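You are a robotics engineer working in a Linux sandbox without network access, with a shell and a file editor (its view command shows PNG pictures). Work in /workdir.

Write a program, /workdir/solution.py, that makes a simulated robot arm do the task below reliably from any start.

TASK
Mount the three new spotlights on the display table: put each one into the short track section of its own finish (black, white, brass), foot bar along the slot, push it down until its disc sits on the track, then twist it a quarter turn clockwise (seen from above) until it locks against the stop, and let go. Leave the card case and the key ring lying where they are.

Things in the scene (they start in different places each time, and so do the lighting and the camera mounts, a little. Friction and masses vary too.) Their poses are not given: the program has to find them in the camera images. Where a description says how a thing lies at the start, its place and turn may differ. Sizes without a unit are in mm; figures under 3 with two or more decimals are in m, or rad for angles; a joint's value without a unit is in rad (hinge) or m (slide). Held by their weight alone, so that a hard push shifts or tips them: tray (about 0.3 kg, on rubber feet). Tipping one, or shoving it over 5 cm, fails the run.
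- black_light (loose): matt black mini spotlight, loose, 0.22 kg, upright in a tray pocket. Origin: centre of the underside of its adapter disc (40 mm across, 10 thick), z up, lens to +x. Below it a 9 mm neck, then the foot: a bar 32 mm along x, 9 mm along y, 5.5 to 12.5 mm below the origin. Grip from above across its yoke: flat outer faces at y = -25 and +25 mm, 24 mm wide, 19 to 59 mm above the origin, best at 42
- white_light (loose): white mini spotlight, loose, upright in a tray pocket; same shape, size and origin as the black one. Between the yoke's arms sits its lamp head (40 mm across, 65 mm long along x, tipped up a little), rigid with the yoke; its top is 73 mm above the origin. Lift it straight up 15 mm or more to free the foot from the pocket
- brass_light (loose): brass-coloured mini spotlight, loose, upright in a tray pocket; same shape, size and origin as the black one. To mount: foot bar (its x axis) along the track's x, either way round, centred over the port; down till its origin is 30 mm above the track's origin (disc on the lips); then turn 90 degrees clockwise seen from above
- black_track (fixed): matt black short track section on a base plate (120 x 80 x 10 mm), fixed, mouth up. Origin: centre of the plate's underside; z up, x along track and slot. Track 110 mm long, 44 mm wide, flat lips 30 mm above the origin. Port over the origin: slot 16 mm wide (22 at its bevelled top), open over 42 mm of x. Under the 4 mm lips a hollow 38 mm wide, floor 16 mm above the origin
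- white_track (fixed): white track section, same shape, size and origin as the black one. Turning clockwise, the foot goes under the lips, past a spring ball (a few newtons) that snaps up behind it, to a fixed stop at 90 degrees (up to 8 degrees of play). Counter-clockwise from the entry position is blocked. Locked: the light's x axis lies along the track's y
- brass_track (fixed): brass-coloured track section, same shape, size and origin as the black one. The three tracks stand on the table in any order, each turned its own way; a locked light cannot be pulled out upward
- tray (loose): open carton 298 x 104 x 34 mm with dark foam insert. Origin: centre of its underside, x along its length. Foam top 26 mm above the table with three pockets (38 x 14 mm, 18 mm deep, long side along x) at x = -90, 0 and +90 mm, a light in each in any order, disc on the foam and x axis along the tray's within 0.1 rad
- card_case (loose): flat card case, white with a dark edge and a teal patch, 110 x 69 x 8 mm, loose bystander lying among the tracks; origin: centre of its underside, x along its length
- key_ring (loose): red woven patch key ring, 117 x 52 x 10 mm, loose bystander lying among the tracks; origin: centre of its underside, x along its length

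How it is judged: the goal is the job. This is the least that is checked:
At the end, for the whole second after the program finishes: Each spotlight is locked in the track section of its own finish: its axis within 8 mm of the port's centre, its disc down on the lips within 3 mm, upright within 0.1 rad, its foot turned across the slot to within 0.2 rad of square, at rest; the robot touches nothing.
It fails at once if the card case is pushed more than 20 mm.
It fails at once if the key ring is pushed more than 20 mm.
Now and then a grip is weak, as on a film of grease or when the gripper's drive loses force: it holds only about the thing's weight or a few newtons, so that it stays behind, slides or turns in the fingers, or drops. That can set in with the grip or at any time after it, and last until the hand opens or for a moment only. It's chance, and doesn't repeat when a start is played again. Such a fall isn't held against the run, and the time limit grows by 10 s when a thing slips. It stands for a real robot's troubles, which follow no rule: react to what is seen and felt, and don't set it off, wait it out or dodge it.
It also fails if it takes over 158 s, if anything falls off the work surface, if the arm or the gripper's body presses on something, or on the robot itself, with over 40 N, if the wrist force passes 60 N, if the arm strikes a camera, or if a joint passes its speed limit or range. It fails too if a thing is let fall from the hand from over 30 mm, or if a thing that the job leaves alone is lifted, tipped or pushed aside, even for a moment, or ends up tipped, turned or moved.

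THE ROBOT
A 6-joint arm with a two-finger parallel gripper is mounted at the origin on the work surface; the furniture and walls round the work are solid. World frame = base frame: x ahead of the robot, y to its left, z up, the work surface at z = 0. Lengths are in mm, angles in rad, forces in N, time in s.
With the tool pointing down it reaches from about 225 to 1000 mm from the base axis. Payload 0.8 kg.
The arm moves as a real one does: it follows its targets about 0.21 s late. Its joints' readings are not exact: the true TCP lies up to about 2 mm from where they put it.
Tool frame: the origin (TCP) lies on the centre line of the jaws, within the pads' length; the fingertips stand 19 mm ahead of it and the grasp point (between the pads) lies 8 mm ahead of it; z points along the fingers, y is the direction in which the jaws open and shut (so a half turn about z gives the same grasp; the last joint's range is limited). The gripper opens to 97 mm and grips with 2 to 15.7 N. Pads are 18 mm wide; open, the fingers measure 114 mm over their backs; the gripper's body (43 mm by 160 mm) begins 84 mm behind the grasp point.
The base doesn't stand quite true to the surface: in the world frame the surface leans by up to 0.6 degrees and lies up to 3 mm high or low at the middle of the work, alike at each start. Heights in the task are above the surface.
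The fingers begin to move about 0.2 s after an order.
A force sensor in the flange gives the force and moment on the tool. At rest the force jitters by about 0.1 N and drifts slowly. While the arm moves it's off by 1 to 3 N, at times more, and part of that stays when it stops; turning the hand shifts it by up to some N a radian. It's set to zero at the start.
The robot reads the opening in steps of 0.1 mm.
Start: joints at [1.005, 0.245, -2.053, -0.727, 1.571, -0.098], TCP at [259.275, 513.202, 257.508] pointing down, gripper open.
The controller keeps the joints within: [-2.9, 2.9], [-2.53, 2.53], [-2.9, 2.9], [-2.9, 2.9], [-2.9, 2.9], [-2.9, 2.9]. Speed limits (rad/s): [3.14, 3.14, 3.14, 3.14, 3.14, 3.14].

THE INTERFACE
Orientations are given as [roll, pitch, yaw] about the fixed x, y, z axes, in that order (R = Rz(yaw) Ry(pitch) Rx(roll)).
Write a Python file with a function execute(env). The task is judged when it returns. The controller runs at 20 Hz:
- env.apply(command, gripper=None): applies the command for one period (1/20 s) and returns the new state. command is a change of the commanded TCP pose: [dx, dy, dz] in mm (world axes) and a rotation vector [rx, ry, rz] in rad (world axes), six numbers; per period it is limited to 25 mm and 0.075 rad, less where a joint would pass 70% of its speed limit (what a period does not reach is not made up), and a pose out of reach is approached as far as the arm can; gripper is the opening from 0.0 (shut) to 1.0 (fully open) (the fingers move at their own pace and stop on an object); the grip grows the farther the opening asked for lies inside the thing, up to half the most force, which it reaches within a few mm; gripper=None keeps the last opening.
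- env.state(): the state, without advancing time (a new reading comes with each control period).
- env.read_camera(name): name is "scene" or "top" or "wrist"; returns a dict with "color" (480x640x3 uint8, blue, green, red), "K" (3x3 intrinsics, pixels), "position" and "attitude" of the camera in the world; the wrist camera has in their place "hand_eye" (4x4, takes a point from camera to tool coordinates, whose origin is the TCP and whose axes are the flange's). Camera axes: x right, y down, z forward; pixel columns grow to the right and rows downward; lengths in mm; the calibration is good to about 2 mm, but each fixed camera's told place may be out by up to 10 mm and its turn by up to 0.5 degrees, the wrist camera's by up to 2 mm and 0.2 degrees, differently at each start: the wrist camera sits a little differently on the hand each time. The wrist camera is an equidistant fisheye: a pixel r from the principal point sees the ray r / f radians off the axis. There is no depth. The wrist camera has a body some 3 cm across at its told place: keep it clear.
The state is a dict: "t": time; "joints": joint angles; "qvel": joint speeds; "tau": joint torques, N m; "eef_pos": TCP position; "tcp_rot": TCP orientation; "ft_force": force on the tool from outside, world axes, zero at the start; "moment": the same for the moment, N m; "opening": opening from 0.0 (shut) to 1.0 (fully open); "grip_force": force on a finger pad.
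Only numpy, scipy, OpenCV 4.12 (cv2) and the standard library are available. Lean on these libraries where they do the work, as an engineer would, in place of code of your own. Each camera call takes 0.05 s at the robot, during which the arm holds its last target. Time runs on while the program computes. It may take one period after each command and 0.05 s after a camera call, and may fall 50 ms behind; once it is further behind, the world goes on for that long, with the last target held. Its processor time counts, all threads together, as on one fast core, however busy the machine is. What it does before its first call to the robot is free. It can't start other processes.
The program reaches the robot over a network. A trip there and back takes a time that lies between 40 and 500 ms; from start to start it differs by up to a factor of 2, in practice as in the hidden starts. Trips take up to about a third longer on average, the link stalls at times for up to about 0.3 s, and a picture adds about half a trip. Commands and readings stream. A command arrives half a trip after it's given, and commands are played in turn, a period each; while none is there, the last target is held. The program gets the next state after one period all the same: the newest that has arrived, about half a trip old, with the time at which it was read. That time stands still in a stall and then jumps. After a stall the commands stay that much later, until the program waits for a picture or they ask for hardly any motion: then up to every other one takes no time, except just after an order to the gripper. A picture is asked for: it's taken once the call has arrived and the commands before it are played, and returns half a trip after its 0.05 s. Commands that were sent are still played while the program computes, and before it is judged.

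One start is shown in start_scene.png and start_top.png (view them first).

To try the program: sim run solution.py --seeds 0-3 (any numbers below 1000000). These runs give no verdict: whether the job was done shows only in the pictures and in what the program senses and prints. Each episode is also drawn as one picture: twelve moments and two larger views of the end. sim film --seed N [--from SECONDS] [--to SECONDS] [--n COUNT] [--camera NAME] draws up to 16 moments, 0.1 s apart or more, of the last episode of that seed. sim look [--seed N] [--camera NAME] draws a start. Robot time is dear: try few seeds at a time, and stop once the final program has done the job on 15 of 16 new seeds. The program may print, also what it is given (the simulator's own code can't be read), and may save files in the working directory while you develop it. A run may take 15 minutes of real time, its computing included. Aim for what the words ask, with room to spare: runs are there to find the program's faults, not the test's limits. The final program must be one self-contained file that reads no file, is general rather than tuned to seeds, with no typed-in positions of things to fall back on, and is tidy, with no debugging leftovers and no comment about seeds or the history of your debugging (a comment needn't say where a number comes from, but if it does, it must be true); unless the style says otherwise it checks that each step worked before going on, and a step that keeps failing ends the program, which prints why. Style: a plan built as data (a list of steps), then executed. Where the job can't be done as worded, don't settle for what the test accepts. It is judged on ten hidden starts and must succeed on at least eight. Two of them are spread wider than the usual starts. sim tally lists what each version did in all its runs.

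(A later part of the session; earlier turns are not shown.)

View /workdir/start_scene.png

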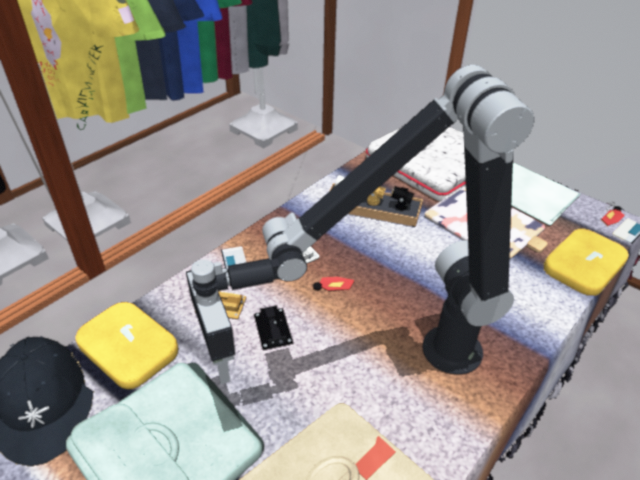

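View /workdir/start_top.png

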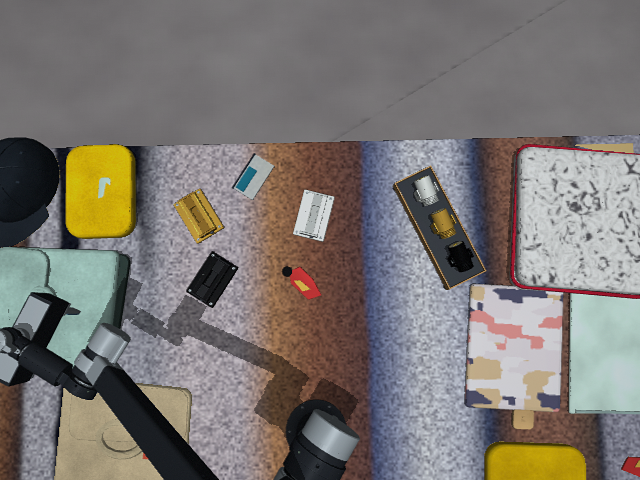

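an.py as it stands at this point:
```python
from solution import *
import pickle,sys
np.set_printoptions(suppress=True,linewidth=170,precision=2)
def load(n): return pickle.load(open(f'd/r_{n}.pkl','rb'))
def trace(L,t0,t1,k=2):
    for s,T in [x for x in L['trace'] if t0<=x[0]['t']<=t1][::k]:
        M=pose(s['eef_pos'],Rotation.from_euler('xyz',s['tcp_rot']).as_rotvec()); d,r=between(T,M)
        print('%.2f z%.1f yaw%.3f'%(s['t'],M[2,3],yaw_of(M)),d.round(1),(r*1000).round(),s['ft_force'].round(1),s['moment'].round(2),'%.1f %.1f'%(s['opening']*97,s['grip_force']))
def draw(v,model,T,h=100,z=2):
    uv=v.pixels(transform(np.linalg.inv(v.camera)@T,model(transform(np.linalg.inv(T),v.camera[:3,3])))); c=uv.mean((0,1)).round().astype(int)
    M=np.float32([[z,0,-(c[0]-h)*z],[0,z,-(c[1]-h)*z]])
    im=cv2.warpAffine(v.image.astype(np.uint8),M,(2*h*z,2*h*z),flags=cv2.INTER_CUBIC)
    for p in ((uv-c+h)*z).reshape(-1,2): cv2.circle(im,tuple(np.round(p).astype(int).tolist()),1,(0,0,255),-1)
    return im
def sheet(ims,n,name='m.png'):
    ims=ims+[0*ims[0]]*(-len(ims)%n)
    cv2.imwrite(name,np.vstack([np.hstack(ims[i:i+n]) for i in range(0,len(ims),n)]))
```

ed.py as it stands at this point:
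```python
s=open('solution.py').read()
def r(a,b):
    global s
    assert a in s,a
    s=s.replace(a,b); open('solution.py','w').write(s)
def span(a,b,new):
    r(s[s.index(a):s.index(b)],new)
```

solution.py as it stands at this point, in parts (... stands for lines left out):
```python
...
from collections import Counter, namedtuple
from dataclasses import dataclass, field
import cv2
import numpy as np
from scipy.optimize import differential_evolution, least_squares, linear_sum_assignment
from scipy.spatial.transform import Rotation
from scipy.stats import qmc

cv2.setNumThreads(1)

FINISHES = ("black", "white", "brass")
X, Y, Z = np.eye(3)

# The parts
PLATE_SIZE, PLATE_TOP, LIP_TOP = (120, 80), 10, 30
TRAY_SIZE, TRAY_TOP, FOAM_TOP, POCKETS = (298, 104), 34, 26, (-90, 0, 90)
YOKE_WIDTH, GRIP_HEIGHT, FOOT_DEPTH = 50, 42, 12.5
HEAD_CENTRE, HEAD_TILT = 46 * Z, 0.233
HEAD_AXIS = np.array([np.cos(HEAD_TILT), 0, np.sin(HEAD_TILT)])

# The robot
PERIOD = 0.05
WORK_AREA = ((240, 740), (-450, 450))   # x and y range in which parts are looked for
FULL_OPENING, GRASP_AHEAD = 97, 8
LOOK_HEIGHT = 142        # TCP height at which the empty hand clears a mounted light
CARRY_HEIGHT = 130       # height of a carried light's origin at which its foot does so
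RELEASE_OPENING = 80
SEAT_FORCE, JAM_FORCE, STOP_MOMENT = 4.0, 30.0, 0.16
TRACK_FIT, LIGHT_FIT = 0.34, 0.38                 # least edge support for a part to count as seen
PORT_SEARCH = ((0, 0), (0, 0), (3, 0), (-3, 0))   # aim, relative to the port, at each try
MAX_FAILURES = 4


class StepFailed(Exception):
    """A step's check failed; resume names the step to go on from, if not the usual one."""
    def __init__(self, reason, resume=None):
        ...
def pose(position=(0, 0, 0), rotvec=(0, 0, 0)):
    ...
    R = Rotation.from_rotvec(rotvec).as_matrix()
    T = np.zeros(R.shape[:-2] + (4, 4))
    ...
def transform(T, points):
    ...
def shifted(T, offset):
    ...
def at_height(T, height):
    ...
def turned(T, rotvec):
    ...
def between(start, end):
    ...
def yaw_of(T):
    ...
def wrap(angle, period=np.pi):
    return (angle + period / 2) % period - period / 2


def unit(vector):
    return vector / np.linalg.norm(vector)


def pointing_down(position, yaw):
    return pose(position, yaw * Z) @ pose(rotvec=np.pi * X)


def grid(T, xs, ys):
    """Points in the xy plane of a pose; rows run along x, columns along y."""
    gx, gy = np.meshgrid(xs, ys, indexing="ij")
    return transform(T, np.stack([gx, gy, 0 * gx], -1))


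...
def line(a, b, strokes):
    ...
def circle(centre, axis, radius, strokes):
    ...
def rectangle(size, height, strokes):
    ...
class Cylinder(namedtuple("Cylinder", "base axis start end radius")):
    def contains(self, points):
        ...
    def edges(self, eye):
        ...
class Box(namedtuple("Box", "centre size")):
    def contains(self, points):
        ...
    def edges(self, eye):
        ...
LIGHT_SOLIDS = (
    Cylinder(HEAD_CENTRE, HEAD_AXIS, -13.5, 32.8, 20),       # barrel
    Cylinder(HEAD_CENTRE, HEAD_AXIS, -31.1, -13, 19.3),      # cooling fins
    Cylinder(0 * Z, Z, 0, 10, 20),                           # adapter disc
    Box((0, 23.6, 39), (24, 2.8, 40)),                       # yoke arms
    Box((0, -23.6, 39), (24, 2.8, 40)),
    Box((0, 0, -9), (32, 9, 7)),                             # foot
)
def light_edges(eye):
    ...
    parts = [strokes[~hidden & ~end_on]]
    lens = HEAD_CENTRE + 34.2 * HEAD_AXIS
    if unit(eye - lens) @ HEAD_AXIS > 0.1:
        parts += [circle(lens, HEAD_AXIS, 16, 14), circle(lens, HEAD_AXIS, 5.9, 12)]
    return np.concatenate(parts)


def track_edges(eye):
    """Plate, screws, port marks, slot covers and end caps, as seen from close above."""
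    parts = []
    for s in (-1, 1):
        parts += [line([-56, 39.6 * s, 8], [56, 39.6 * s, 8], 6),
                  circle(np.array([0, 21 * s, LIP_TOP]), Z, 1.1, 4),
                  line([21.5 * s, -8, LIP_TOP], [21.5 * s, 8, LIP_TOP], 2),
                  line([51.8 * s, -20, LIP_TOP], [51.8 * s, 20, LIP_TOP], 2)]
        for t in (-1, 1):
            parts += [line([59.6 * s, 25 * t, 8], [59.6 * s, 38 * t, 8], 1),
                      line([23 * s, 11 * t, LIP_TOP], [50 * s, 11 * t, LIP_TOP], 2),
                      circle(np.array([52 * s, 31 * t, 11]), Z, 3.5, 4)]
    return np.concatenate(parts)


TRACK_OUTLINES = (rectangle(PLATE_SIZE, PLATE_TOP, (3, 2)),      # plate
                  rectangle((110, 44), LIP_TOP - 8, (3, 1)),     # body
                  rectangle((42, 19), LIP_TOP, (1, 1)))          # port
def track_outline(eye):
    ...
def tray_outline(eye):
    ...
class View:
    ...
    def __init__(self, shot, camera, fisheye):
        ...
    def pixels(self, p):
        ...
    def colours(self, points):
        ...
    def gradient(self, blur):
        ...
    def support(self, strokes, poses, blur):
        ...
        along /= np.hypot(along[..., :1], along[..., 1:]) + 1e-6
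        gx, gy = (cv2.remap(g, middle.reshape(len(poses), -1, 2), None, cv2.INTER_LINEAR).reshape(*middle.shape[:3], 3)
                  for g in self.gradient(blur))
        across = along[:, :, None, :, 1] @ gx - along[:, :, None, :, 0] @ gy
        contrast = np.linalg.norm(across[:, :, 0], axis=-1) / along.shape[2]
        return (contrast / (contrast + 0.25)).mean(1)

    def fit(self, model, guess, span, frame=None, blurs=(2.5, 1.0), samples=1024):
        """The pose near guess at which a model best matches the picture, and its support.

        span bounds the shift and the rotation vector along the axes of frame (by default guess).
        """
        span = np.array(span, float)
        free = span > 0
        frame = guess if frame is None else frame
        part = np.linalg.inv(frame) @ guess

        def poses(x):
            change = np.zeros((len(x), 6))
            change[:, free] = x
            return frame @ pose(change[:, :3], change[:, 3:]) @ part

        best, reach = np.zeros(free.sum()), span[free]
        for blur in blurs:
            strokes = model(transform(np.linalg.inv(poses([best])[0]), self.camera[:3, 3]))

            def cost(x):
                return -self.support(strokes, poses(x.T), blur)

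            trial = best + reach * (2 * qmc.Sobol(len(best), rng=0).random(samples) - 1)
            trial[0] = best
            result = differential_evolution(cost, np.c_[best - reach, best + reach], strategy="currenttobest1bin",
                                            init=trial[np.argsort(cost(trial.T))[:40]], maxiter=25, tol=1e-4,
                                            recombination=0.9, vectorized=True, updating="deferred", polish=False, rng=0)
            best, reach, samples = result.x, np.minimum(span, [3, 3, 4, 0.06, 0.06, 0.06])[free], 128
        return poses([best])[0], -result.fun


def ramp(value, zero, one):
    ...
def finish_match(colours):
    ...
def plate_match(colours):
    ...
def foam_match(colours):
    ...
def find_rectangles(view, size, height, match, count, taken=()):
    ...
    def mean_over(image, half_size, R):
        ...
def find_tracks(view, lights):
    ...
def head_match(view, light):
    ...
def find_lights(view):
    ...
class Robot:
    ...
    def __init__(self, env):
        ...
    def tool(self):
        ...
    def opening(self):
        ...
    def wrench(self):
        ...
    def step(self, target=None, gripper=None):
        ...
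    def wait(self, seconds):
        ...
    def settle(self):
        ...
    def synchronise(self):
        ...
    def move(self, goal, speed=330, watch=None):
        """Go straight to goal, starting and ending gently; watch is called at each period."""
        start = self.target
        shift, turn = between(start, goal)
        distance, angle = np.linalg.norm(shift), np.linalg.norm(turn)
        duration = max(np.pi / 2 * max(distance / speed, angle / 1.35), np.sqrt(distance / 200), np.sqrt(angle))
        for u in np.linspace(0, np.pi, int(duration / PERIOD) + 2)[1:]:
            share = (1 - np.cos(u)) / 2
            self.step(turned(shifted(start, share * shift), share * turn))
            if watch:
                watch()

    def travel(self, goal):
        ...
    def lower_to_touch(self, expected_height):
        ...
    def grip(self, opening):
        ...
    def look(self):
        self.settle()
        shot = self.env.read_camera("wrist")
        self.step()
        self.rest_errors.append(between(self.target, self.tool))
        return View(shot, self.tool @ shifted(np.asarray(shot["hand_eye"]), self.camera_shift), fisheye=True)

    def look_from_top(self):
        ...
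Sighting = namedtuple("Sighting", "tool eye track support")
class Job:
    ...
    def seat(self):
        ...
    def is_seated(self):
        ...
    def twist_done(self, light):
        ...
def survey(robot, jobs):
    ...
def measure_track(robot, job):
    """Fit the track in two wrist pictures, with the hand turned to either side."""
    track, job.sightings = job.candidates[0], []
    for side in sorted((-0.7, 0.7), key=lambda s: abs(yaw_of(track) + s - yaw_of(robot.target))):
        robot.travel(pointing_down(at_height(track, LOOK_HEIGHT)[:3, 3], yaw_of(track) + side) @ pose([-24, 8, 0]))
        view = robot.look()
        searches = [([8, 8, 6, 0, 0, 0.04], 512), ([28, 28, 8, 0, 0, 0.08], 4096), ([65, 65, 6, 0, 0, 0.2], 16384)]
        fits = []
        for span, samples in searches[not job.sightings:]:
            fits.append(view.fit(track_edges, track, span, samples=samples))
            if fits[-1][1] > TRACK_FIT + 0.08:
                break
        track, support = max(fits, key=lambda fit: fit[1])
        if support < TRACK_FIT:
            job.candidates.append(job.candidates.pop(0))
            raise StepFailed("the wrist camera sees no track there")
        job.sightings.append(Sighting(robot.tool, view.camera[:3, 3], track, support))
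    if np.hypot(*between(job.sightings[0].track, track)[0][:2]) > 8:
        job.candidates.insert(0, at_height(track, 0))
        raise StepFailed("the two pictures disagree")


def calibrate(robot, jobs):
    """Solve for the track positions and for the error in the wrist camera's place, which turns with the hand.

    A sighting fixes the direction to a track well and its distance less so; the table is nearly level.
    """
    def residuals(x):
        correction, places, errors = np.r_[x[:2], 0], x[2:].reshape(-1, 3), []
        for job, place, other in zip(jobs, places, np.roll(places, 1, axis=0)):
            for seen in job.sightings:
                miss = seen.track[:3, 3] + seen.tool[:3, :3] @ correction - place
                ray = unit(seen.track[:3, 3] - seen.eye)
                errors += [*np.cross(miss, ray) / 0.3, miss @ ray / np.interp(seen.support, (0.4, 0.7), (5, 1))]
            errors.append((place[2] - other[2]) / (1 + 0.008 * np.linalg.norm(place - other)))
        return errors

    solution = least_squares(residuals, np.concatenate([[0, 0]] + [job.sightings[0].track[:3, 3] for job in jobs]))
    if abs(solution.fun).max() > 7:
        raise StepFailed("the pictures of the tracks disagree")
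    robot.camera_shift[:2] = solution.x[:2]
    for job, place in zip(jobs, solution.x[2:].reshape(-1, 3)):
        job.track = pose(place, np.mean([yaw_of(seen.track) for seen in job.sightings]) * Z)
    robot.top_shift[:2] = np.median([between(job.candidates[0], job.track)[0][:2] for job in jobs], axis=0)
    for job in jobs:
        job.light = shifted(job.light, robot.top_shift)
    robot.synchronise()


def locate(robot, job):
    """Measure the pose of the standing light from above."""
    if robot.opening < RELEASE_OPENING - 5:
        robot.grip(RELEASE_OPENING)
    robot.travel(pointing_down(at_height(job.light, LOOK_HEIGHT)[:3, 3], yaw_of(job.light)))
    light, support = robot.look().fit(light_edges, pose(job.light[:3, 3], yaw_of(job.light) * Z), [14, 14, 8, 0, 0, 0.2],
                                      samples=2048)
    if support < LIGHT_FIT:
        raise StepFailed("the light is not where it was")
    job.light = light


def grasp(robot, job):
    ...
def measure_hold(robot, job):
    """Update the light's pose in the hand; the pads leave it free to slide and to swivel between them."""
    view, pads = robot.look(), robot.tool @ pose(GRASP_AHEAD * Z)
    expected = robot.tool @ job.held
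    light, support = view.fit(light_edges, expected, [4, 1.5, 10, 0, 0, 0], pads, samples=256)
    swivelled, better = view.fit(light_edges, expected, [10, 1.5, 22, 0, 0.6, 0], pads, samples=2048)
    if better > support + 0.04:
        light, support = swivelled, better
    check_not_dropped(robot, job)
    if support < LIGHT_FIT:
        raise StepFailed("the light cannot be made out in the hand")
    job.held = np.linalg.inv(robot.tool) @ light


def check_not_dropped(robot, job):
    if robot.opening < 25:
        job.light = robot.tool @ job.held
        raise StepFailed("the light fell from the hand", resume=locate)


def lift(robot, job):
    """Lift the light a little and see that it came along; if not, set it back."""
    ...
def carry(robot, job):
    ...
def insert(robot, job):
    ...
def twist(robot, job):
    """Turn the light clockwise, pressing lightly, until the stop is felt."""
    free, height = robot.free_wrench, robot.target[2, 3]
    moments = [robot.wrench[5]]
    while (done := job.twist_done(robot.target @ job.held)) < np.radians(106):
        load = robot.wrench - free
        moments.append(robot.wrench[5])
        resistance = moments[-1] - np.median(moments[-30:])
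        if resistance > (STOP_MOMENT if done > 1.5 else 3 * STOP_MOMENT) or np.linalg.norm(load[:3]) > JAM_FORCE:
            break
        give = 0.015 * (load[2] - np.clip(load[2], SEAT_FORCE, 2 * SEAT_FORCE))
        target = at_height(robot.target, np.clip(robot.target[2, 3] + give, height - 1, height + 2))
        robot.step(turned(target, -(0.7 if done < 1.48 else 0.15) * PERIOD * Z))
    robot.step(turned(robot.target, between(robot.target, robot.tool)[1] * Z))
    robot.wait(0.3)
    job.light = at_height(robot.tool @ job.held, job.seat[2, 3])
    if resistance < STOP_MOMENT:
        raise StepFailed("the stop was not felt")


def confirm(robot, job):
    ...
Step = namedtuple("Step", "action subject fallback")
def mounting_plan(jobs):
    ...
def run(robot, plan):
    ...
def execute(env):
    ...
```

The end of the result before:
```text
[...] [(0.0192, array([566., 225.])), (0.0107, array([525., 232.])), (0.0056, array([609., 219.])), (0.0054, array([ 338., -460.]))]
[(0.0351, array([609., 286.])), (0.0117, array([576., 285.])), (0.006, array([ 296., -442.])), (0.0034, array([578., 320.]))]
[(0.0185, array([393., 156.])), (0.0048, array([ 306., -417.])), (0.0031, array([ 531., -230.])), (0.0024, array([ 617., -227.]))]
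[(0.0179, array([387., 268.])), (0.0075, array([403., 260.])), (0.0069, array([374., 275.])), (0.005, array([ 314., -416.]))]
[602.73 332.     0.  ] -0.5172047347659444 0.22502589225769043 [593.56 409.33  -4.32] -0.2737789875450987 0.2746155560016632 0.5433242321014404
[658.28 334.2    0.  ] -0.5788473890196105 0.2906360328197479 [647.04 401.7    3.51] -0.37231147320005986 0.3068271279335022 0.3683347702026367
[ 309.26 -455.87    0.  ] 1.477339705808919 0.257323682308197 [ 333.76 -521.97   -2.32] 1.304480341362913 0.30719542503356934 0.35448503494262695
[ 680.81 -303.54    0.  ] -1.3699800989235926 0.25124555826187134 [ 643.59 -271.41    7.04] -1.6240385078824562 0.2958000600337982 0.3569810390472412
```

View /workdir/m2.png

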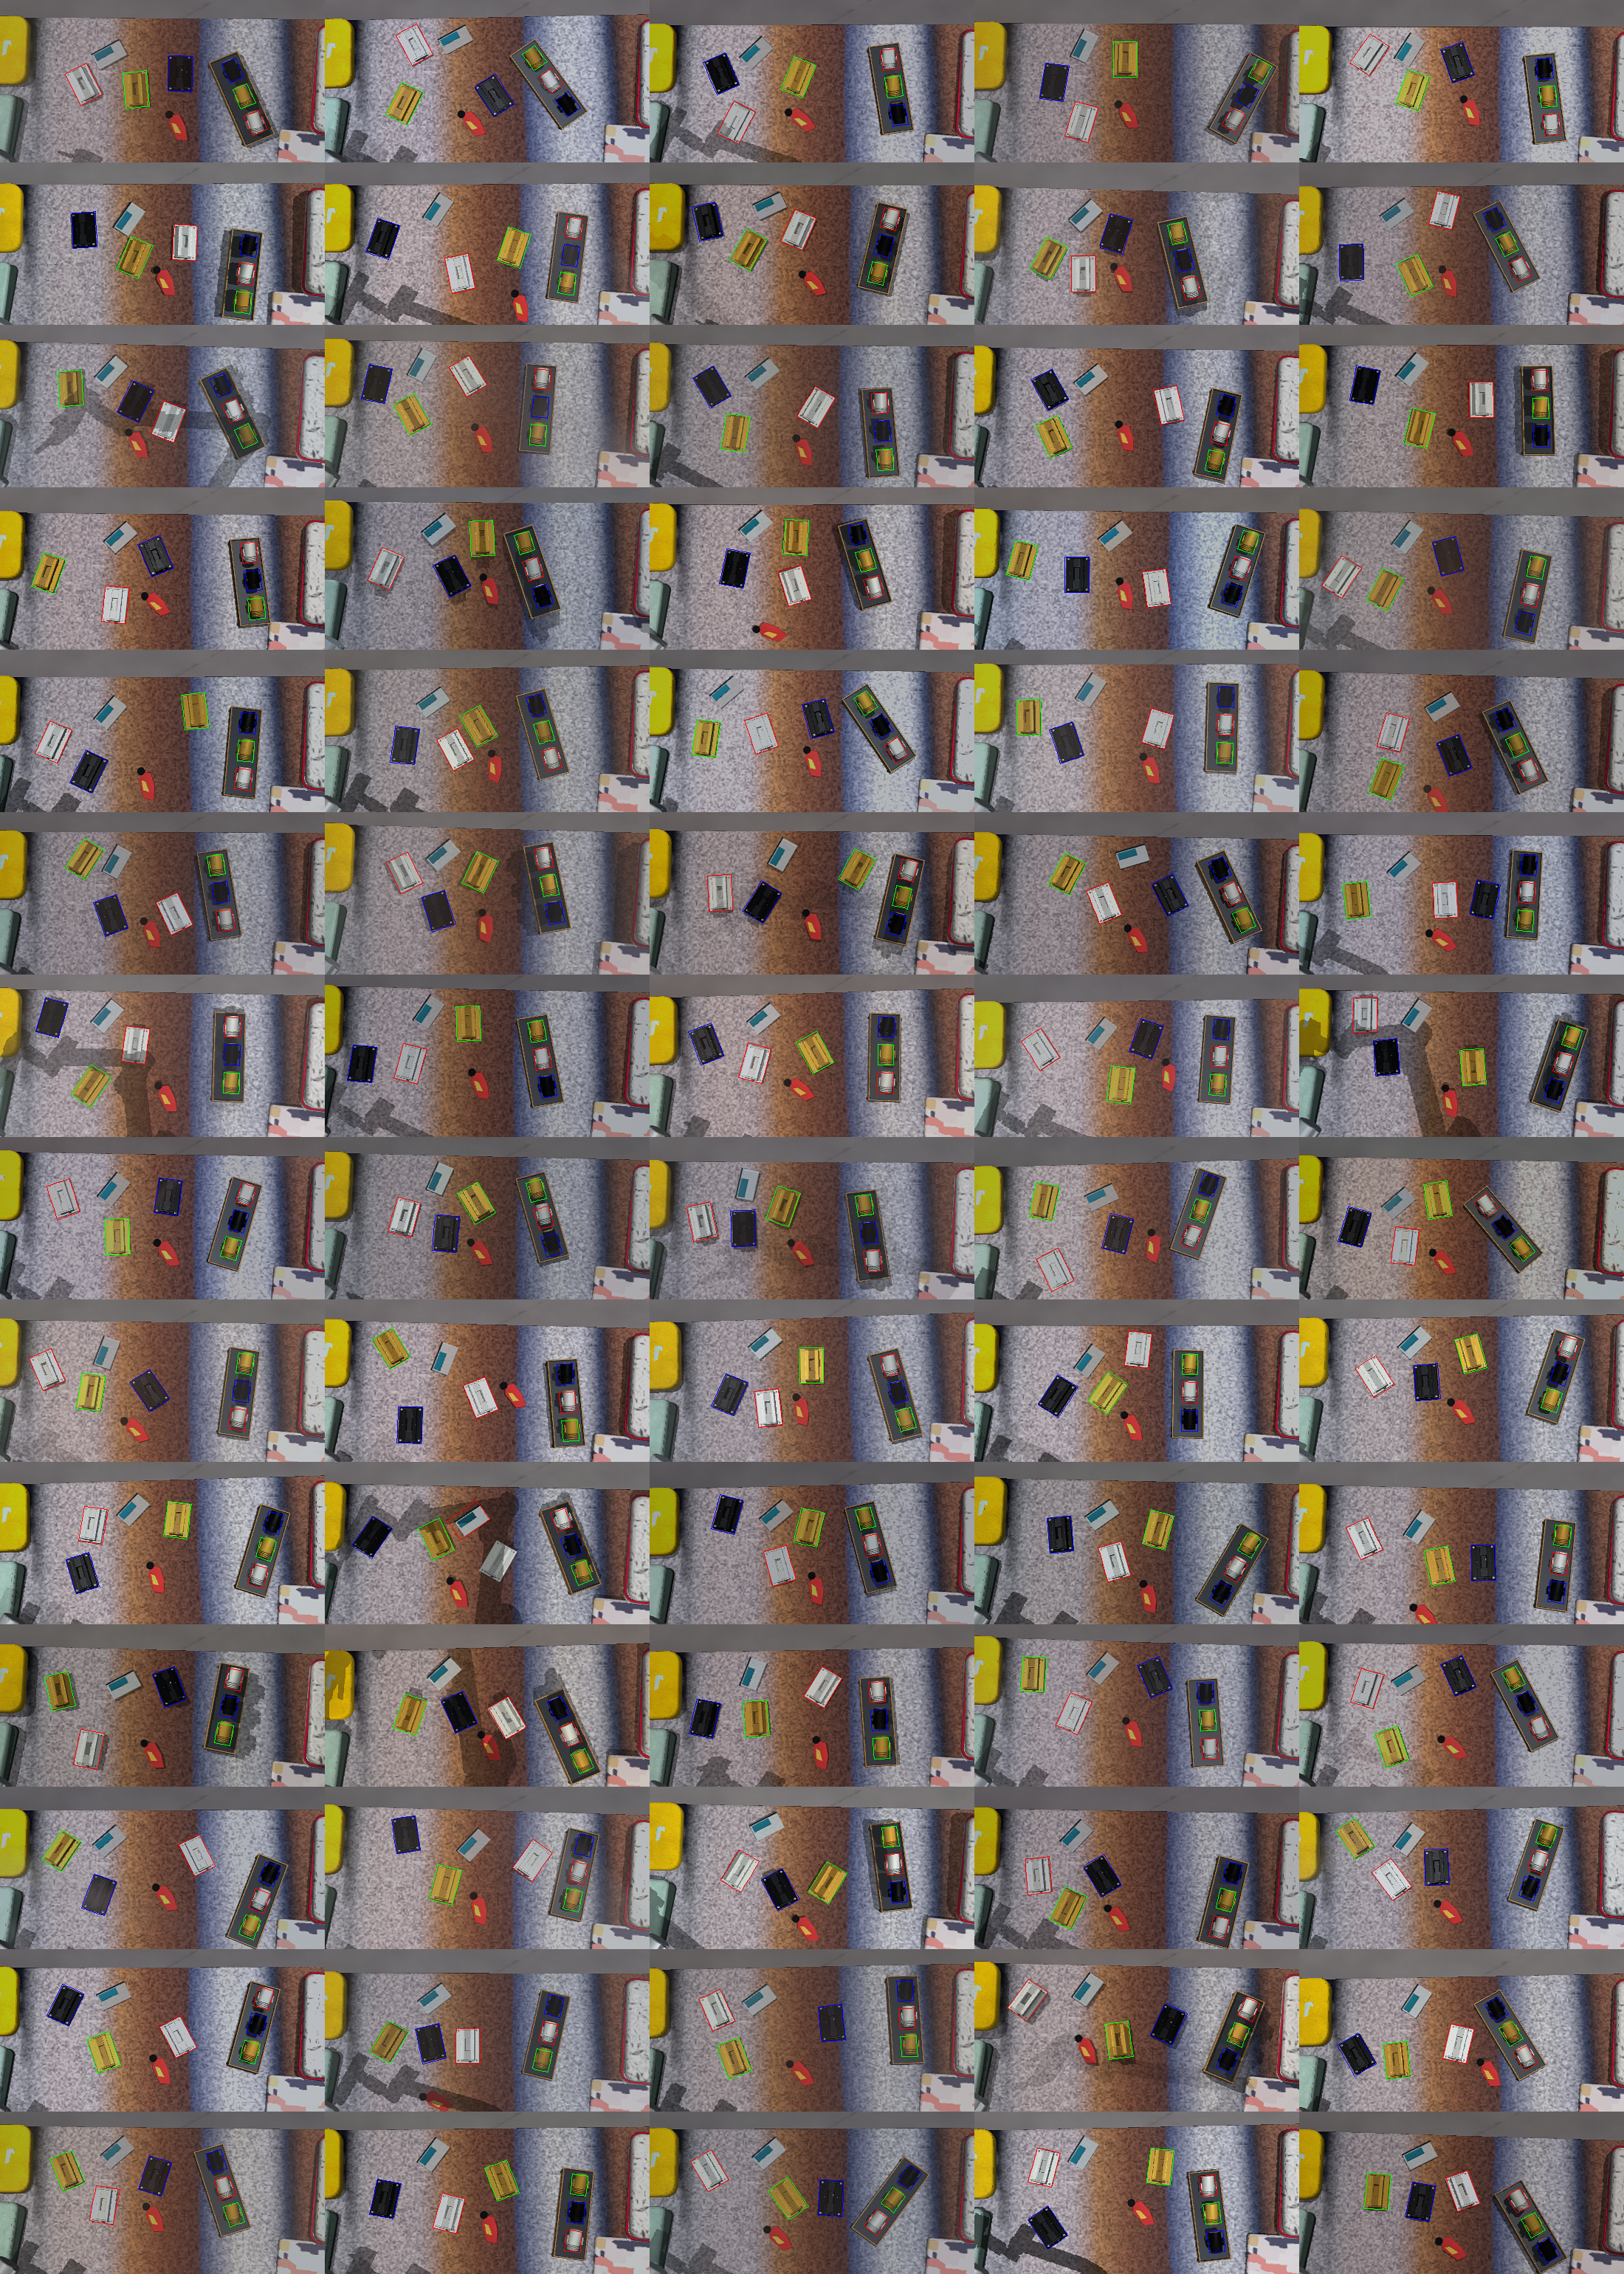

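```bash
cd /workdir; cat > t6.py <<'E'
from an import *
import glob,time
from multiprocessing import Pool
data=[]
for f in sorted(glob.glob('d/r_*.pkl')):
    L=pickle.load(open(f,'rb'))
    data+=[x for x in L['fits'] if x[6]>.39 and (x[3]=='track_edges' and x[8][2]=='white' or x[8][1]=='locate')]
def one(i):
    x=data[i]; v=View(*x[:3]); rs=np.random.RandomState(i); out=[]
    for name,sp,n in ((('t28',[28,28,8,0,0,.08],4096),('t65',[65,65,6,0,0,.2],16384)) if x[3]=='track_edges' else (('l'+x[8][2],[14,14,8,0,0,.2],2048),)):
      for k in range(3):
        d=rs.uniform(-.75,.75,6)*sp; t=time.time()
        T,s=v.fit(globals()[x[3]],x[5]@pose(d[:3],d[3:]),sp,samples=n); e=between(T,x[5])
        out.append((name,np.hypot(*e[0][:2])<1.5 and abs(e[1][2])<.04,s,time.time()-t))
    return out
r=sum(Pool(4).map(one,range(len(data))),[])
for n in sorted({a[0] for a in r}): print(n,np.mean([(a[1],a[3]) for a in r if a[0]==n],0),np.array([a[2] for a in r if a[0]==n and not a[1]])[:25])
E
export OPENBLAS_NUM_THREADS=1; python3 t6.py
python3 - <<'E'
from ed import *
span("            trial = best + reach","            best, reach, samples = ",'''            trial = best + reach * spread(samples, len(best))
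            trial[0] = best
            leaders = trial[np.argsort(cost(trial.T))[:max(40, samples // 16)]]
            for size in np.array([1, 0.6, 0.3]) * 1.5 * samples ** (-1 / len(best)):     # each climbs its own hill
                near = leaders[:, None] + size * reach * np.r_[np.zeros((1, len(best))), spread(16, len(best))]
                near = near.clip(best - reach, best + reach)
                costs = cost(near.reshape(-1, len(best)).T).reshape(len(near), -1)
                leaders = near[np.arange(len(near)), costs.argmin(1)][np.argsort(costs.min(1))[:max(30, len(near) // 2)]]
            result = differential_evolution(cost, np.c_[best - reach, best + reach], strategy="currenttobest1bin",
                                            init=leaders[:40], maxiter=25, tol=1e-4, recombination=0.9,
                                            vectorized=True, updating="deferred", polish=False, rng=RANDOM)
''')
r("def pointing_down(",'''def spread(count, dimensions):
    """Points spread evenly over the cube from -1 to 1."""
    return 2 * qmc.Sobol(dimensions, rng=RANDOM).random(count) - 1


def pointing_down(''')
r("X, Y, Z = np.eye(3)\n","X, Y, Z = np.eye(3)\nRANDOM = np.random.default_rng(0)\n")
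E
python3 t6.py
```

```text
lblack [1.   0.13] []
lbrass [1.   0.13] []
lwhite [1.   0.14] []
t28 [0.97 0.13] [0.4 0.4]
t65 [0.86 0.37] [0.37 0.39 0.4  0.3  0.33 0.3  0.34 0.34 0.3  0.33 0.32]
lblack [1.   0.26] []
lbrass [1.   0.26] []
lwhite [1.   0.26] []
t28 [0.97 0.28] [0.4 0.4]
t65 [0.94 0.93] [0.37 0.39 0.4  0.34 0.34]
```

```bash
cd /workdir; cat solution.py > p2.py; cat >> p2.py <<'E'
import pickle
def execute(env):
    robot, jobs = Robot(env), [Job(finish) for finish in FINISHES]
    top0=robot.look_from_top(); survey(robot,jobs); plan=mounting_plan(jobs); run(robot,plan[:4]); out=[]
    for k,st in enumerate(plan[:3]):
        job=st.subject; locate(robot,job); grasp(robot,job)
        inv=np.linalg.inv(job.held); n=[0]
        def w():
            n[0]+=1
            if n[0]==(17,5,1)[k]: robot.step(gripper=53/97)
        for i,light in enumerate((at_height(robot.target @ job.held, CARRY_HEIGHT), at_height(job.seat, CARRY_HEIGHT),shifted(job.seat, (FOOT_DEPTH + 45) * Z))):
            hit=i==(1,0,2)[k]; p0=robot.target
            robot.move(light@inv,watch=w if hit else None)
            if hit: break
        p=(p0[:3,3]*.6+robot.target[:3,3]*.4); p[2]=200; robot.grip(97); vs=[]
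        for a in (-.6,.6):
            robot.travel(pointing_down(p,a)); vs.append(robot.look())
        out.append((job.finish,vs))
    robot.travel(pointing_down([260,500,250],1.)); robot.settle()
    pickle.dump(([(f,[v.__dict__ for v in vs]) for f,vs in out],top0.__dict__,robot.look_from_top().__dict__,[(j.finish,j.light,j.track) for j in jobs]),open('d/drop_%d.pkl'%(top0.camera[0,3]*1000),'wb'))
E
sim run p2.py --seeds 64,106,210,211 | grep -v drawn; python3 -c "
from an import *
import glob
ims=[]
for f in sorted(glob.glob('d/drop*')):
    o,t0,t1,j=pickle.load(open(f,'rb')); print(f)
    ims+=[cv2.resize(np.uint8(vs[0]['image']),(480,360)) for _,vs in o]+[cv2.resize(np.uint8(t1['image'][90:360,140:500]),(480,360))]
sheet(ims,4)"
```

View /workdir/m.png

```text
seed 64: ran (67.03 s, 9.13 s of it while the program computed)
  peaks (forces smoothed over 0.04 s; joint_speed as a share of its limit): {'wrist_N': 3.79, 'joint_speed': 0.44}
seed 106: ran (68.13 s, 7.66 s of it while the program computed)
  peaks (forces smoothed over 0.04 s; joint_speed as a share of its limit): {'wrist_N': 5.21, 'joint_speed': 0.56}
  printed:
    17.9 s, measure_track white: the wrist camera sees no track there
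seed 210: ran (62.34 s, 6.38 s of it while the program computed)
  peaks (forces smoothed over 0.04 s; joint_speed as a share of its limit): {'wrist_N': 4.72, 'joint_speed': 0.48}
seed 211: ran (65.48 s, 6.26 s of it while the program computed)
  peaks (forces smoothed over 0.04 s; joint_speed as a share of its limit): {'wrist_N': 3.93, 'joint_speed': 0.44}
4 run
d/drop_265156.pkl
d/drop_271443.pkl
d/drop_285588.pkl
d/drop_314342.pkl
```

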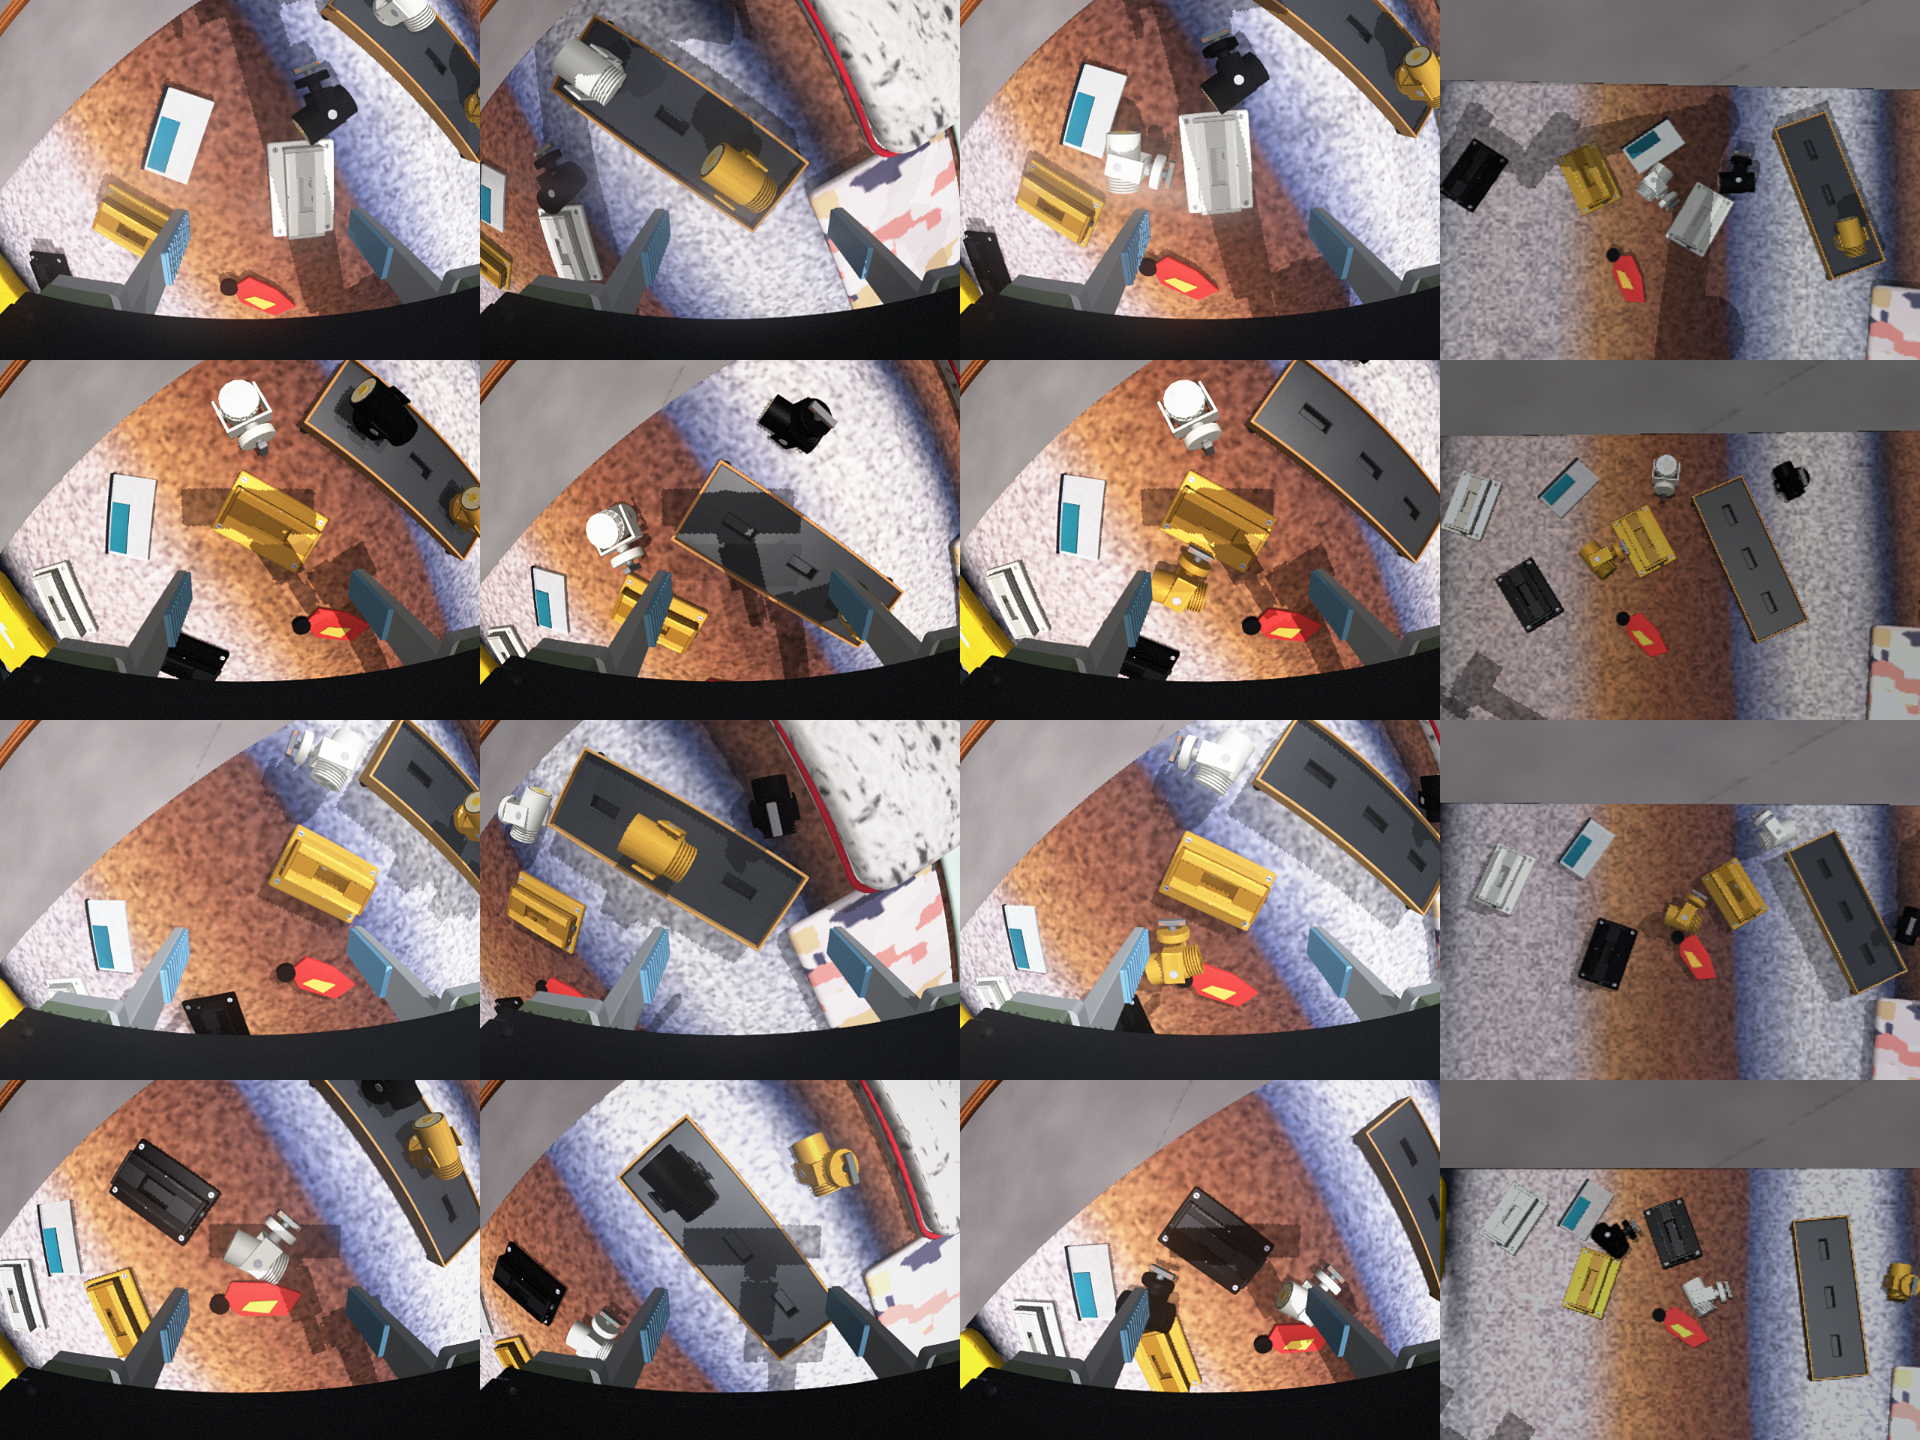

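```bash
cd /workdir; python3 - <<'E'
from ed import *
r("def grid(T",'''def wrist_angle(T):
    """Roughly the last joint's angle when the hand points down at this place and yaw."""
    return wrap(np.arctan2(T[1, 3], T[0, 3]) - yaw_of(T), 2 * np.pi)


def grid(T''')
span("        distance, angle = np","        for u in np.linspace(0, np.pi",'''        wrist_turn = wrist_angle(goal) - wrist_angle(start)
        if abs(turn[2] + wrist_turn) > np.pi:        # the short way round would cross the last joint's limit
            turn -= 2 * np.pi * unit(turn)
        distance, angle = np.linalg.norm(shift), np.linalg.norm(turn)
        duration = max(np.pi / 2 * max(distance / speed, angle / 1.35, abs(wrist_turn) / 1.6),
                       np.sqrt(distance / 200), np.sqrt(angle))
''')
r('''        self.rest_errors.append(between(self.target, self.tool))
''','''        shift, turn = between(self.target, self.tool)
        if np.linalg.norm(shift) < 5 and np.linalg.norm(turn) < 0.03:
            self.rest_errors.append((shift, turn))
        else:                                        # the controller has cut a command short
            self.target = self.tool
''')
r("for seen in job.sightings]) * Z)\n","""for seen in job.sightings]) * Z)
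        if wrist_angle(job.track) + MAX_TWIST > WRIST_LIMIT:     # enter the other way round, to leave room for the twist
            job.track = turned(job.track, np.pi * Z)
""")
r("np.radians(106)","MAX_TWIST")
r("RELEASE_OPENING = 80\n","RELEASE_OPENING = 80\nWRIST_LIMIT, MAX_TWIST = 2.85, np.radians(106)\n")
r("CARRY_HEIGHT = 130","CARRY_HEIGHT = 138")
r("    moments = [robot.wrench[5]]\n","    moments, resistance = [robot.wrench[5]], 0\n")
r('''    def fit(self, model''','''    def find(self, model, guess, searches, enough):
        """Fit with ever wider searches, each a (span, samples) pair, until the support is enough."""
        fits = []
        for span, samples in searches:
            fits.append(self.fit(model, guess, span, samples=samples))
            if fits[-1][1] > enough:
                break
        return max(fits, key=lambda fit: fit[1])

    def fit(self, model''')
span("        fits = []\n        for span, samples in searches[not","        if support < TRACK_FIT:","        track, support = view.find(track_edges, track, searches if job.sightings else searches[1:], enough=0.43)\n")
span("    light, support = robot.look().fit(","    if support < LIGHT_FIT:\n        raise StepFailed(\"the light is not where",'''    upright = pose(job.light[:3, 3], yaw_of(job.light) * Z)
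    searches = [([14, 14, 7, 0, 0, 0.2], 2048), ([28, 28, 7, 0, 0, 0.9], 8192)]
    light, support = robot.look().find(light_edges, upright, searches, enough=0.48)
''')
r("the light is not where it was","the light is not standing there")
r("[4, 1.5, 10, 0, 0, 0], pads, samples=256","[8, 1.5, 26, 0, 0, 0], pads, samples=512")
r("[10, 1.5, 22, 0, 0.6, 0]","[10, 1.5, 26, 0, 0.6, 0]")
r('''        job.light = robot.tool @ job.held
        raise StepFailed("the light fell''','''        job.light = min(job.light, job.seat, key=lambda T: np.linalg.norm(between(robot.tool, T)[0]))
        raise StepFailed("the light fell''')
r('''def check_not_dropped(robot, job):
''','''def check_not_dropped(robot, job):
    """A light that fell can still stand upright only in its pocket or its port; look in the nearer one."""
''')
E
cat > inj.py <<'E'

# injected faults: first light slides in transit, second is let loose in the twist, third drops at the start of the rise
_s2=Robot.step; _I={'seen':set(),'n':0,'m':None,'order':[]}
def _s3(self,target=None,gripper=None):
    m=_L['marks'][-1]
    if m!=_I['m']:
        if _I['m']: _I['seen'].add(_I['m'][1:])
        _I['m']=m; _I['n']=0
        if m[1]=='locate' and m[2] not in _I['order']: _I['order'].append(m[2])
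    _I['n']+=1; n=_I['n']; k=len(_I['order'])
    if m[1:] not in _I['seen']:
        if k==1 and m[1]=='carry': gripper={40:50.25/97,42:0}.get(n)
        if k==2 and m[1]=='twist': gripper={20:58/97}.get(n)
        if k==3 and m[1]=='insert': gripper={40:53/97,50:0}.get(n)
    _s2(self,target,gripper)
Robot.step=_s3
E
cat solution.py dbg.py inj.py > dev2.py; sim run dev2.py --seeds 14,23,45 | grep -v "printed:" | cut -c1-190; python3 -c "
from an import *
trace(load(272372),36,38.6,2)"
```

```text
seed 14: ran (121.24 s, 13.57 s of it while the program computed)
  peaks (forces smoothed over 0.04 s; joint_speed as a share of its limit): {'wrist_N': 15.74, 'joint_speed': 0.5}
    19.8 calibrate  0.58 0.59 0.48 0.48 0.71 0.72 (array([-0.815, -2.268,  0.   ]), array([  4.587, -10.535,   0.   ]))
    36.4 insert brass 0.60 0.58 0.59 0.57 0.59 held [ -0.2   0.1 -50.6   0.    0.    0. ] op 50.2 gf 7.9 rel [-0.5   -0.9    0.    -0.002  0.001  0.   ]
    43.2 confirm brass 0.49  rel [ 0.2   -1.2   -0.3    0.     0.    -1.671]
    60.3 insert white 0.55 0.57 0.59 0.47 0.49 held [ -0.5   0.2 -51.1   0.    0.    0. ] op 50.2 gf 7.9 rel [ 1.1    0.8    0.     0.004 -0.006 -0.   ]
    65.2 s, twist white: the stop was not felt
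    72.1 insert white 0.25 0.41 held [  0.  -0. -50.   0.   0.  -0.] op 50.2 gf 7.9 rel [ 1.9    5.5   -0.3    0.     0.    -1.227]
    75.1 s, twist white: the stop was not felt
    81.7 insert white 0.45 0.45 held [  0.  -0. -50.   0.   0.  -0.] op 50.2 gf 7.8 rel [ 0.1    2.1    0.8    0.     0.    -1.636]
    85.4 confirm white 0.44 0.44  rel [ 0.6    2.3    0.7    0.     0.    -1.666]
    102.0 insert black 0.60 0.59 0.61 0.62 0.63 held [ -0.2   0.1 -50.   -0.    0.   -0. ] op 50.1 gf 7.9 rel [-142.5  -223.1    -1.4     0.      0.     -0.27]
    102.0 s, insert black: the foot did not enter the port
    107.4 insert black 0.60 0.62 held [  0.3   0.1 -60.   -0.    0.   -0. ] op 50.1 gf 7.9 rel [ 1.1   -0.9    0.    -0.001 -0.006 -0.   ]
    107.4 s, insert black: the light has shifted in the hand
    112.5 insert black 0.60 held [  0.  -0. -50.   0.   0.  -0.] op 50.2 gf 7.8 rel [ 1.3   -1.     1.3    0.     0.     0.009]
    119.6 confirm black 0.54  rel [ 0.7   -0.4   -0.7    0.     0.    -1.662]
    All three lights are locked in their tracks.
    d/r_275206.pkl
seed 23: ran (126.19 s, 12.88 s of it while the program computed)
  peaks (forces smoothed over 0.04 s; joint_speed as a share of its limit): {'wrist_N': 18.82, 'joint_speed': 0.43}
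    21.3 calibrate  0.80 0.80 0.54 0.55 0.69 0.69 (array([-0.507, -2.353,  0.   ]), array([-1.356,  5.679,  0.   ]))
    28.3 s, lift black: the grip is weak
    44.9 insert black 0.63 0.60 0.63 0.62 0.63 0.64 0.64 0.64 held [ -0.3   0.4 -50.2  -0.    0.    0. ] op 50.2 gf 7.8 rel [-0.1   -1.     0.    -0.003  0.002  0.001]
    51.7 confirm black 0.60  rel [ 0.3   -0.9    2.1    0.     0.    -1.657]
    60.5 s, lift white: the grip is weak
    76.1 insert white 0.62 0.60 0.61 0.63 0.59 0.60 0.54 0.57 held [ -0.5   0.4 -51.5  -0.    0.   -0. ] op 50.2 gf 7.8 rel [ 1.     0.     0.    -0.001 -0.004  0.   ]
    81.0 s, twist white: the stop was not felt
    87.3 insert white 0.33 0.52 held [ -0.   0. -50.   0.   0.   0.] op 50.2 gf 7.8 rel [ 2.9    4.7    0.7    0.     0.    -1.271]
    92.2 confirm white 0.53  rel [ 0.5    0.1    2.8    0.     0.    -1.622]
    106.9 insert brass 0.63 0.60 0.61 0.59 0.61 held [ -0.5   0.6 -50.8  -0.    0.   -0. ] op 50.5 gf 7.8 rel [-168.1   -173.1     -1.1      0.       0.      -0.597]
    106.9 s, insert brass: the foot did not enter the port
    112.3 insert brass 0.53 0.57 held [ -3.2     0.6   -59.1    -0.      0.047  -0.   ] op 50.4 gf 7.8 rel [ 1.2   -0.4    0.    -0.002 -0.005 -0.   ]
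    112.3 s, insert brass: the light has shifted in the hand
    117.4 insert brass 0.57 held [  0.   0. -50.   0.   0.   0.] op 50.2 gf 7.8 rel [ 1.8   -0.3    0.     0.     0.     0.018]
    124.6 confirm brass 0.59  rel [ 0.4    0.1   -0.2    0.     0.    -1.654]
    All three lights are locked in their tracks.
    d/r_282573.pkl
seed 45: ran (124.41 s, 13.42 s of it while the program computed)
  peaks (forces smoothed over 0.04 s; joint_speed as a share of its limit): {'wrist_N': 20.73, 'joint_speed': 0.51}
    20.0 calibrate  0.80 0.80 0.66 0.66 0.53 0.53 (array([-0.474, -1.872,  0.   ]), array([-8.866,  6.538,  0.   ]))
    35.9 insert black 0.62 0.63 0.65 0.63 0.65 held [  0.1   0.4 -49.3  -0.    0.   -0. ] op 50.2 gf 7.8 rel [-236.9    608.       1.3      0.       0.      -2.654]
    35.9 s, insert black: the foot did not enter the port
    41.1 insert black 0.63 0.65 held [  0.5   0.5 -55.1  -0.    0.   -0. ] op 50.2 gf 7.9 rel [-0.7   -0.6    0.    -0.002  0.    -0.001]
    47.8 confirm black 0.59  rel [ 0.4   -2.1   -0.9    0.     0.    -1.658]
    65.4 insert brass 0.66 0.62 0.64 0.60 0.62 held [ -0.5   0.3 -50.2  -0.    0.    0. ] op 50.2 gf 7.9 rel [ 0.9    0.7    0.     0.004 -0.004 -0.   ]
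    70.2 s, twist brass: the stop was not felt
    77.0 insert brass 0.38 0.61 held [  0.  -0. -50.   0.   0.  -0.] op 50.2 gf 7.8 rel [ 2.5    5.1   -0.5    0.     0.    -1.238]
    80.2 s, twist brass: the stop was not felt
    85.8 insert brass 0.64 held [ -0.  -0. -50.   0.   0.   0.] op 50.2 gf 7.8 rel [ 0.1    2.6    0.4    0.     0.    -1.652]
    89.3 confirm brass 0.62  rel [ 0.2    2.9    0.3    0.     0.    -1.662]
    104.7 insert white 0.66 0.62 0.64 0.55 0.58 held [ -0.8   0.2 -50.9   0.    0.    0. ] op 50.4 gf 7.8 rel [ -80.2   -242.7     -1.5      0.       0.      -0.251]
    104.7 s, insert white: the foot did not enter the port
    109.9 insert white 0.50 0.53 held [  0.4   0.3 -59.7   0.    0.    0. ] op 50.4 gf 7.8 rel [ 1.3   -0.6    0.    -0.001 -0.006 -0.   ]
    109.9 s, insert white: the light has shifted in the hand
    115.9 insert white 0.47 0.47 held [  0.  -0. -50.  -0.   0.   0.] op 50.2 gf 7.8 rel [ 0.8   -0.8   -0.1    0.     0.     0.025]
    122.8 confirm white 0.53  rel [ 1.5   -1.5    1.8    0.     0.    -1.636]
    All three lights are locked in their tracks.
    d/r_290039.pkl
seed 14 drawn, picture: /workdir/pics/film_27_14.png
seed 23 drawn, picture: /workdir/pics/film_27_23.png
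seed 45 drawn, picture: /workdir/pics/film_27_45.png
3 run
36.02 z76.6 yaw-1.415 [ 0.8  0.3 -0.3] [ -0.  -4. 146.] [ 0.2 -0.4  8.3] [-0.12  0.13  0.01] 50.2 7.8
36.11 z76.6 yaw-1.473 [ 0.8  0.3 -0.4] [ -0.  -4. 103.] [-0.5 -0.7  8.8] [-0.11  0.15  0.02] 50.2 7.8
36.22 z76.6 yaw-1.519 [ 0.7  0.3 -0.5] [-0. -4. 72.] [-0.7  0.5 10. ] [-0.1   0.28  0.01] 50.2 7.8
36.32 z76.6 yaw-1.547 [ 0.7  0.3 -0.6] [-0. -4. 60.] [-1.3  0.2 10. ] [-0.11  0.32  0.03] 50.2 7.8
36.41 z76.6 yaw-1.565 [ 0.7  0.3 -0.7] [-0. -4. 56.] [-1.  -1.2  9.7] [-0.16  0.34  0.05] 50.2 7.8
36.51 z76.6 yaw-1.583 [ 0.7  0.3 -0.8] [-0. -4. 54.] [-0.1 -0.2 10.7] [-0.07  0.25  0.02] 50.2 7.8
36.62 z76.6 yaw-1.600 [ 0.7  0.3 -0.9] [-0. -4. 51.] [-0.6  0.3 10.3] [-0.05  0.32  0.02] 50.2 7.8
36.73 z76.6 yaw-1.616 [ 0.5  0.4 -1.1] [ 0. -3. 51.] [-2.7 -0.  13.1] [-0.12  0.75  0.08] 50.2 7.8
36.82 z76.5 yaw-1.629 [ 0.4  0.4 -1.3] [ 0. -3. 52.] [-3.8 -0.8 13.2] [-0.17  0.91  0.13] 50.2 7.9
36.92 z76.5 yaw-1.644 [ 0.3  0.5 -1.6] [ 1. -2. 52.] [-4.3 -0.7 14.7] [-0.15  1.07  0.13] 50.2 7.9
37.02 z76.4 yaw-1.659 [ 0.1  0.6 -2. ] [ 1. -1. 52.] [-6.1 -2.2 16.2] [-0.25  1.41  0.18] 50.2 7.9
37.12 z76.3 yaw-1.674 [-0.   0.6 -2.1] [  1.  -1. -15.] [-7.  -1.7 16.5] [-0.18  1.51  0.18] 50.2 7.9
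37.21 z76.2 yaw-1.686 [-0.2  0.7 -2.1] [  2.   0. -27.] [-5.3 -0.5 15.4] [-0.07  1.37  0.18] 50.2 7.9
37.32 z76.2 yaw-1.681 [-0.1  0.7 -2.1] [  1.   0. -22.] [-4.9 -0.2 14.4] [ 0.02  1.17 -0.  ] 50.2 7.9
37.42 z76.2 yaw-1.671 [-0.1  0.6 -2.1] [  1.  -0. -12.] [-2.6  0.3 12.7] [ 0.08  0.73 -0.03] 50.2 7.8
37.52 z76.2 yaw-1.665 [-0.   0.6 -2.1] [ 1. -0. -6.] [-1.5  0.7 11.9] [ 0.08  0.48 -0.02] 50.2 7.8
37.62 z76.2 yaw-1.663 [-0.   0.6 -2.1] [ 1. -0. -4.] [-1.2  0.9 11.4] [ 0.09  0.42 -0.04] 50.2 7.8
37.73 z75.3 yaw-1.661 [-0.8  0.  -3.1] [-1.  3. -2.] [-0.3 -0.4 -0.8] [-0.01  0.07  0.  ] 52.7 0.0
37.82 z75.3 yaw-1.660 [-0.9 -0.  -3.1] [-1.  4. -1.] [0.2 0.2 0.6] [0.02 0.02 0.  ] 63.9 0.0
37.92 z75.1 yaw-1.660 [-1.1 -0.1 -3.3] [-2.  5. -1.] [0.  0.5 0.6] [0.03 0.   0.  ] 76.8 0.0
38.02 z75.0 yaw-1.659 [-1.2 -0.2 -3.4] [-2.  5. -0.] [0.2 0.3 0.7] [ 0.03 -0.01 -0.01] 79.6 0.0
38.12 z75.1 yaw-1.659 [-1.3 -0.3 -3.2] [-3.  6.  0.] [0.4 0.6 1.2] [ 0.02 -0.   -0.03] 80.0 0.0
38.22 z76.3 yaw-1.659 [-1.  -0.1 -2. ] [-2.  4.  0.] [ 0.1 -0.1  0.6] [ 0.   -0.02 -0.  ] 80.0 0.0
38.32 z77.2 yaw-1.659 [-0.8 -0.  -1.1] [-1.  3.  0.] [0.4 0.  0.7] [ 0.03 -0.01  0.  ] 80.0 0.0
38.42 z77.6 yaw-1.659 [-0.8 -0.  -5. ] [-1.  3.  0.] [ 0.6 -0.1  0.8] [ 0.01 -0.02 -0.01] 80.0 0.0
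38.52 z77.9 yaw-1.659 [ -0.7  -0.  -16.4] [-1.  2.  0.] [ 0.3 -0.   0.4] [ 0.   -0.01 -0.  ] 80.0 0.0
```

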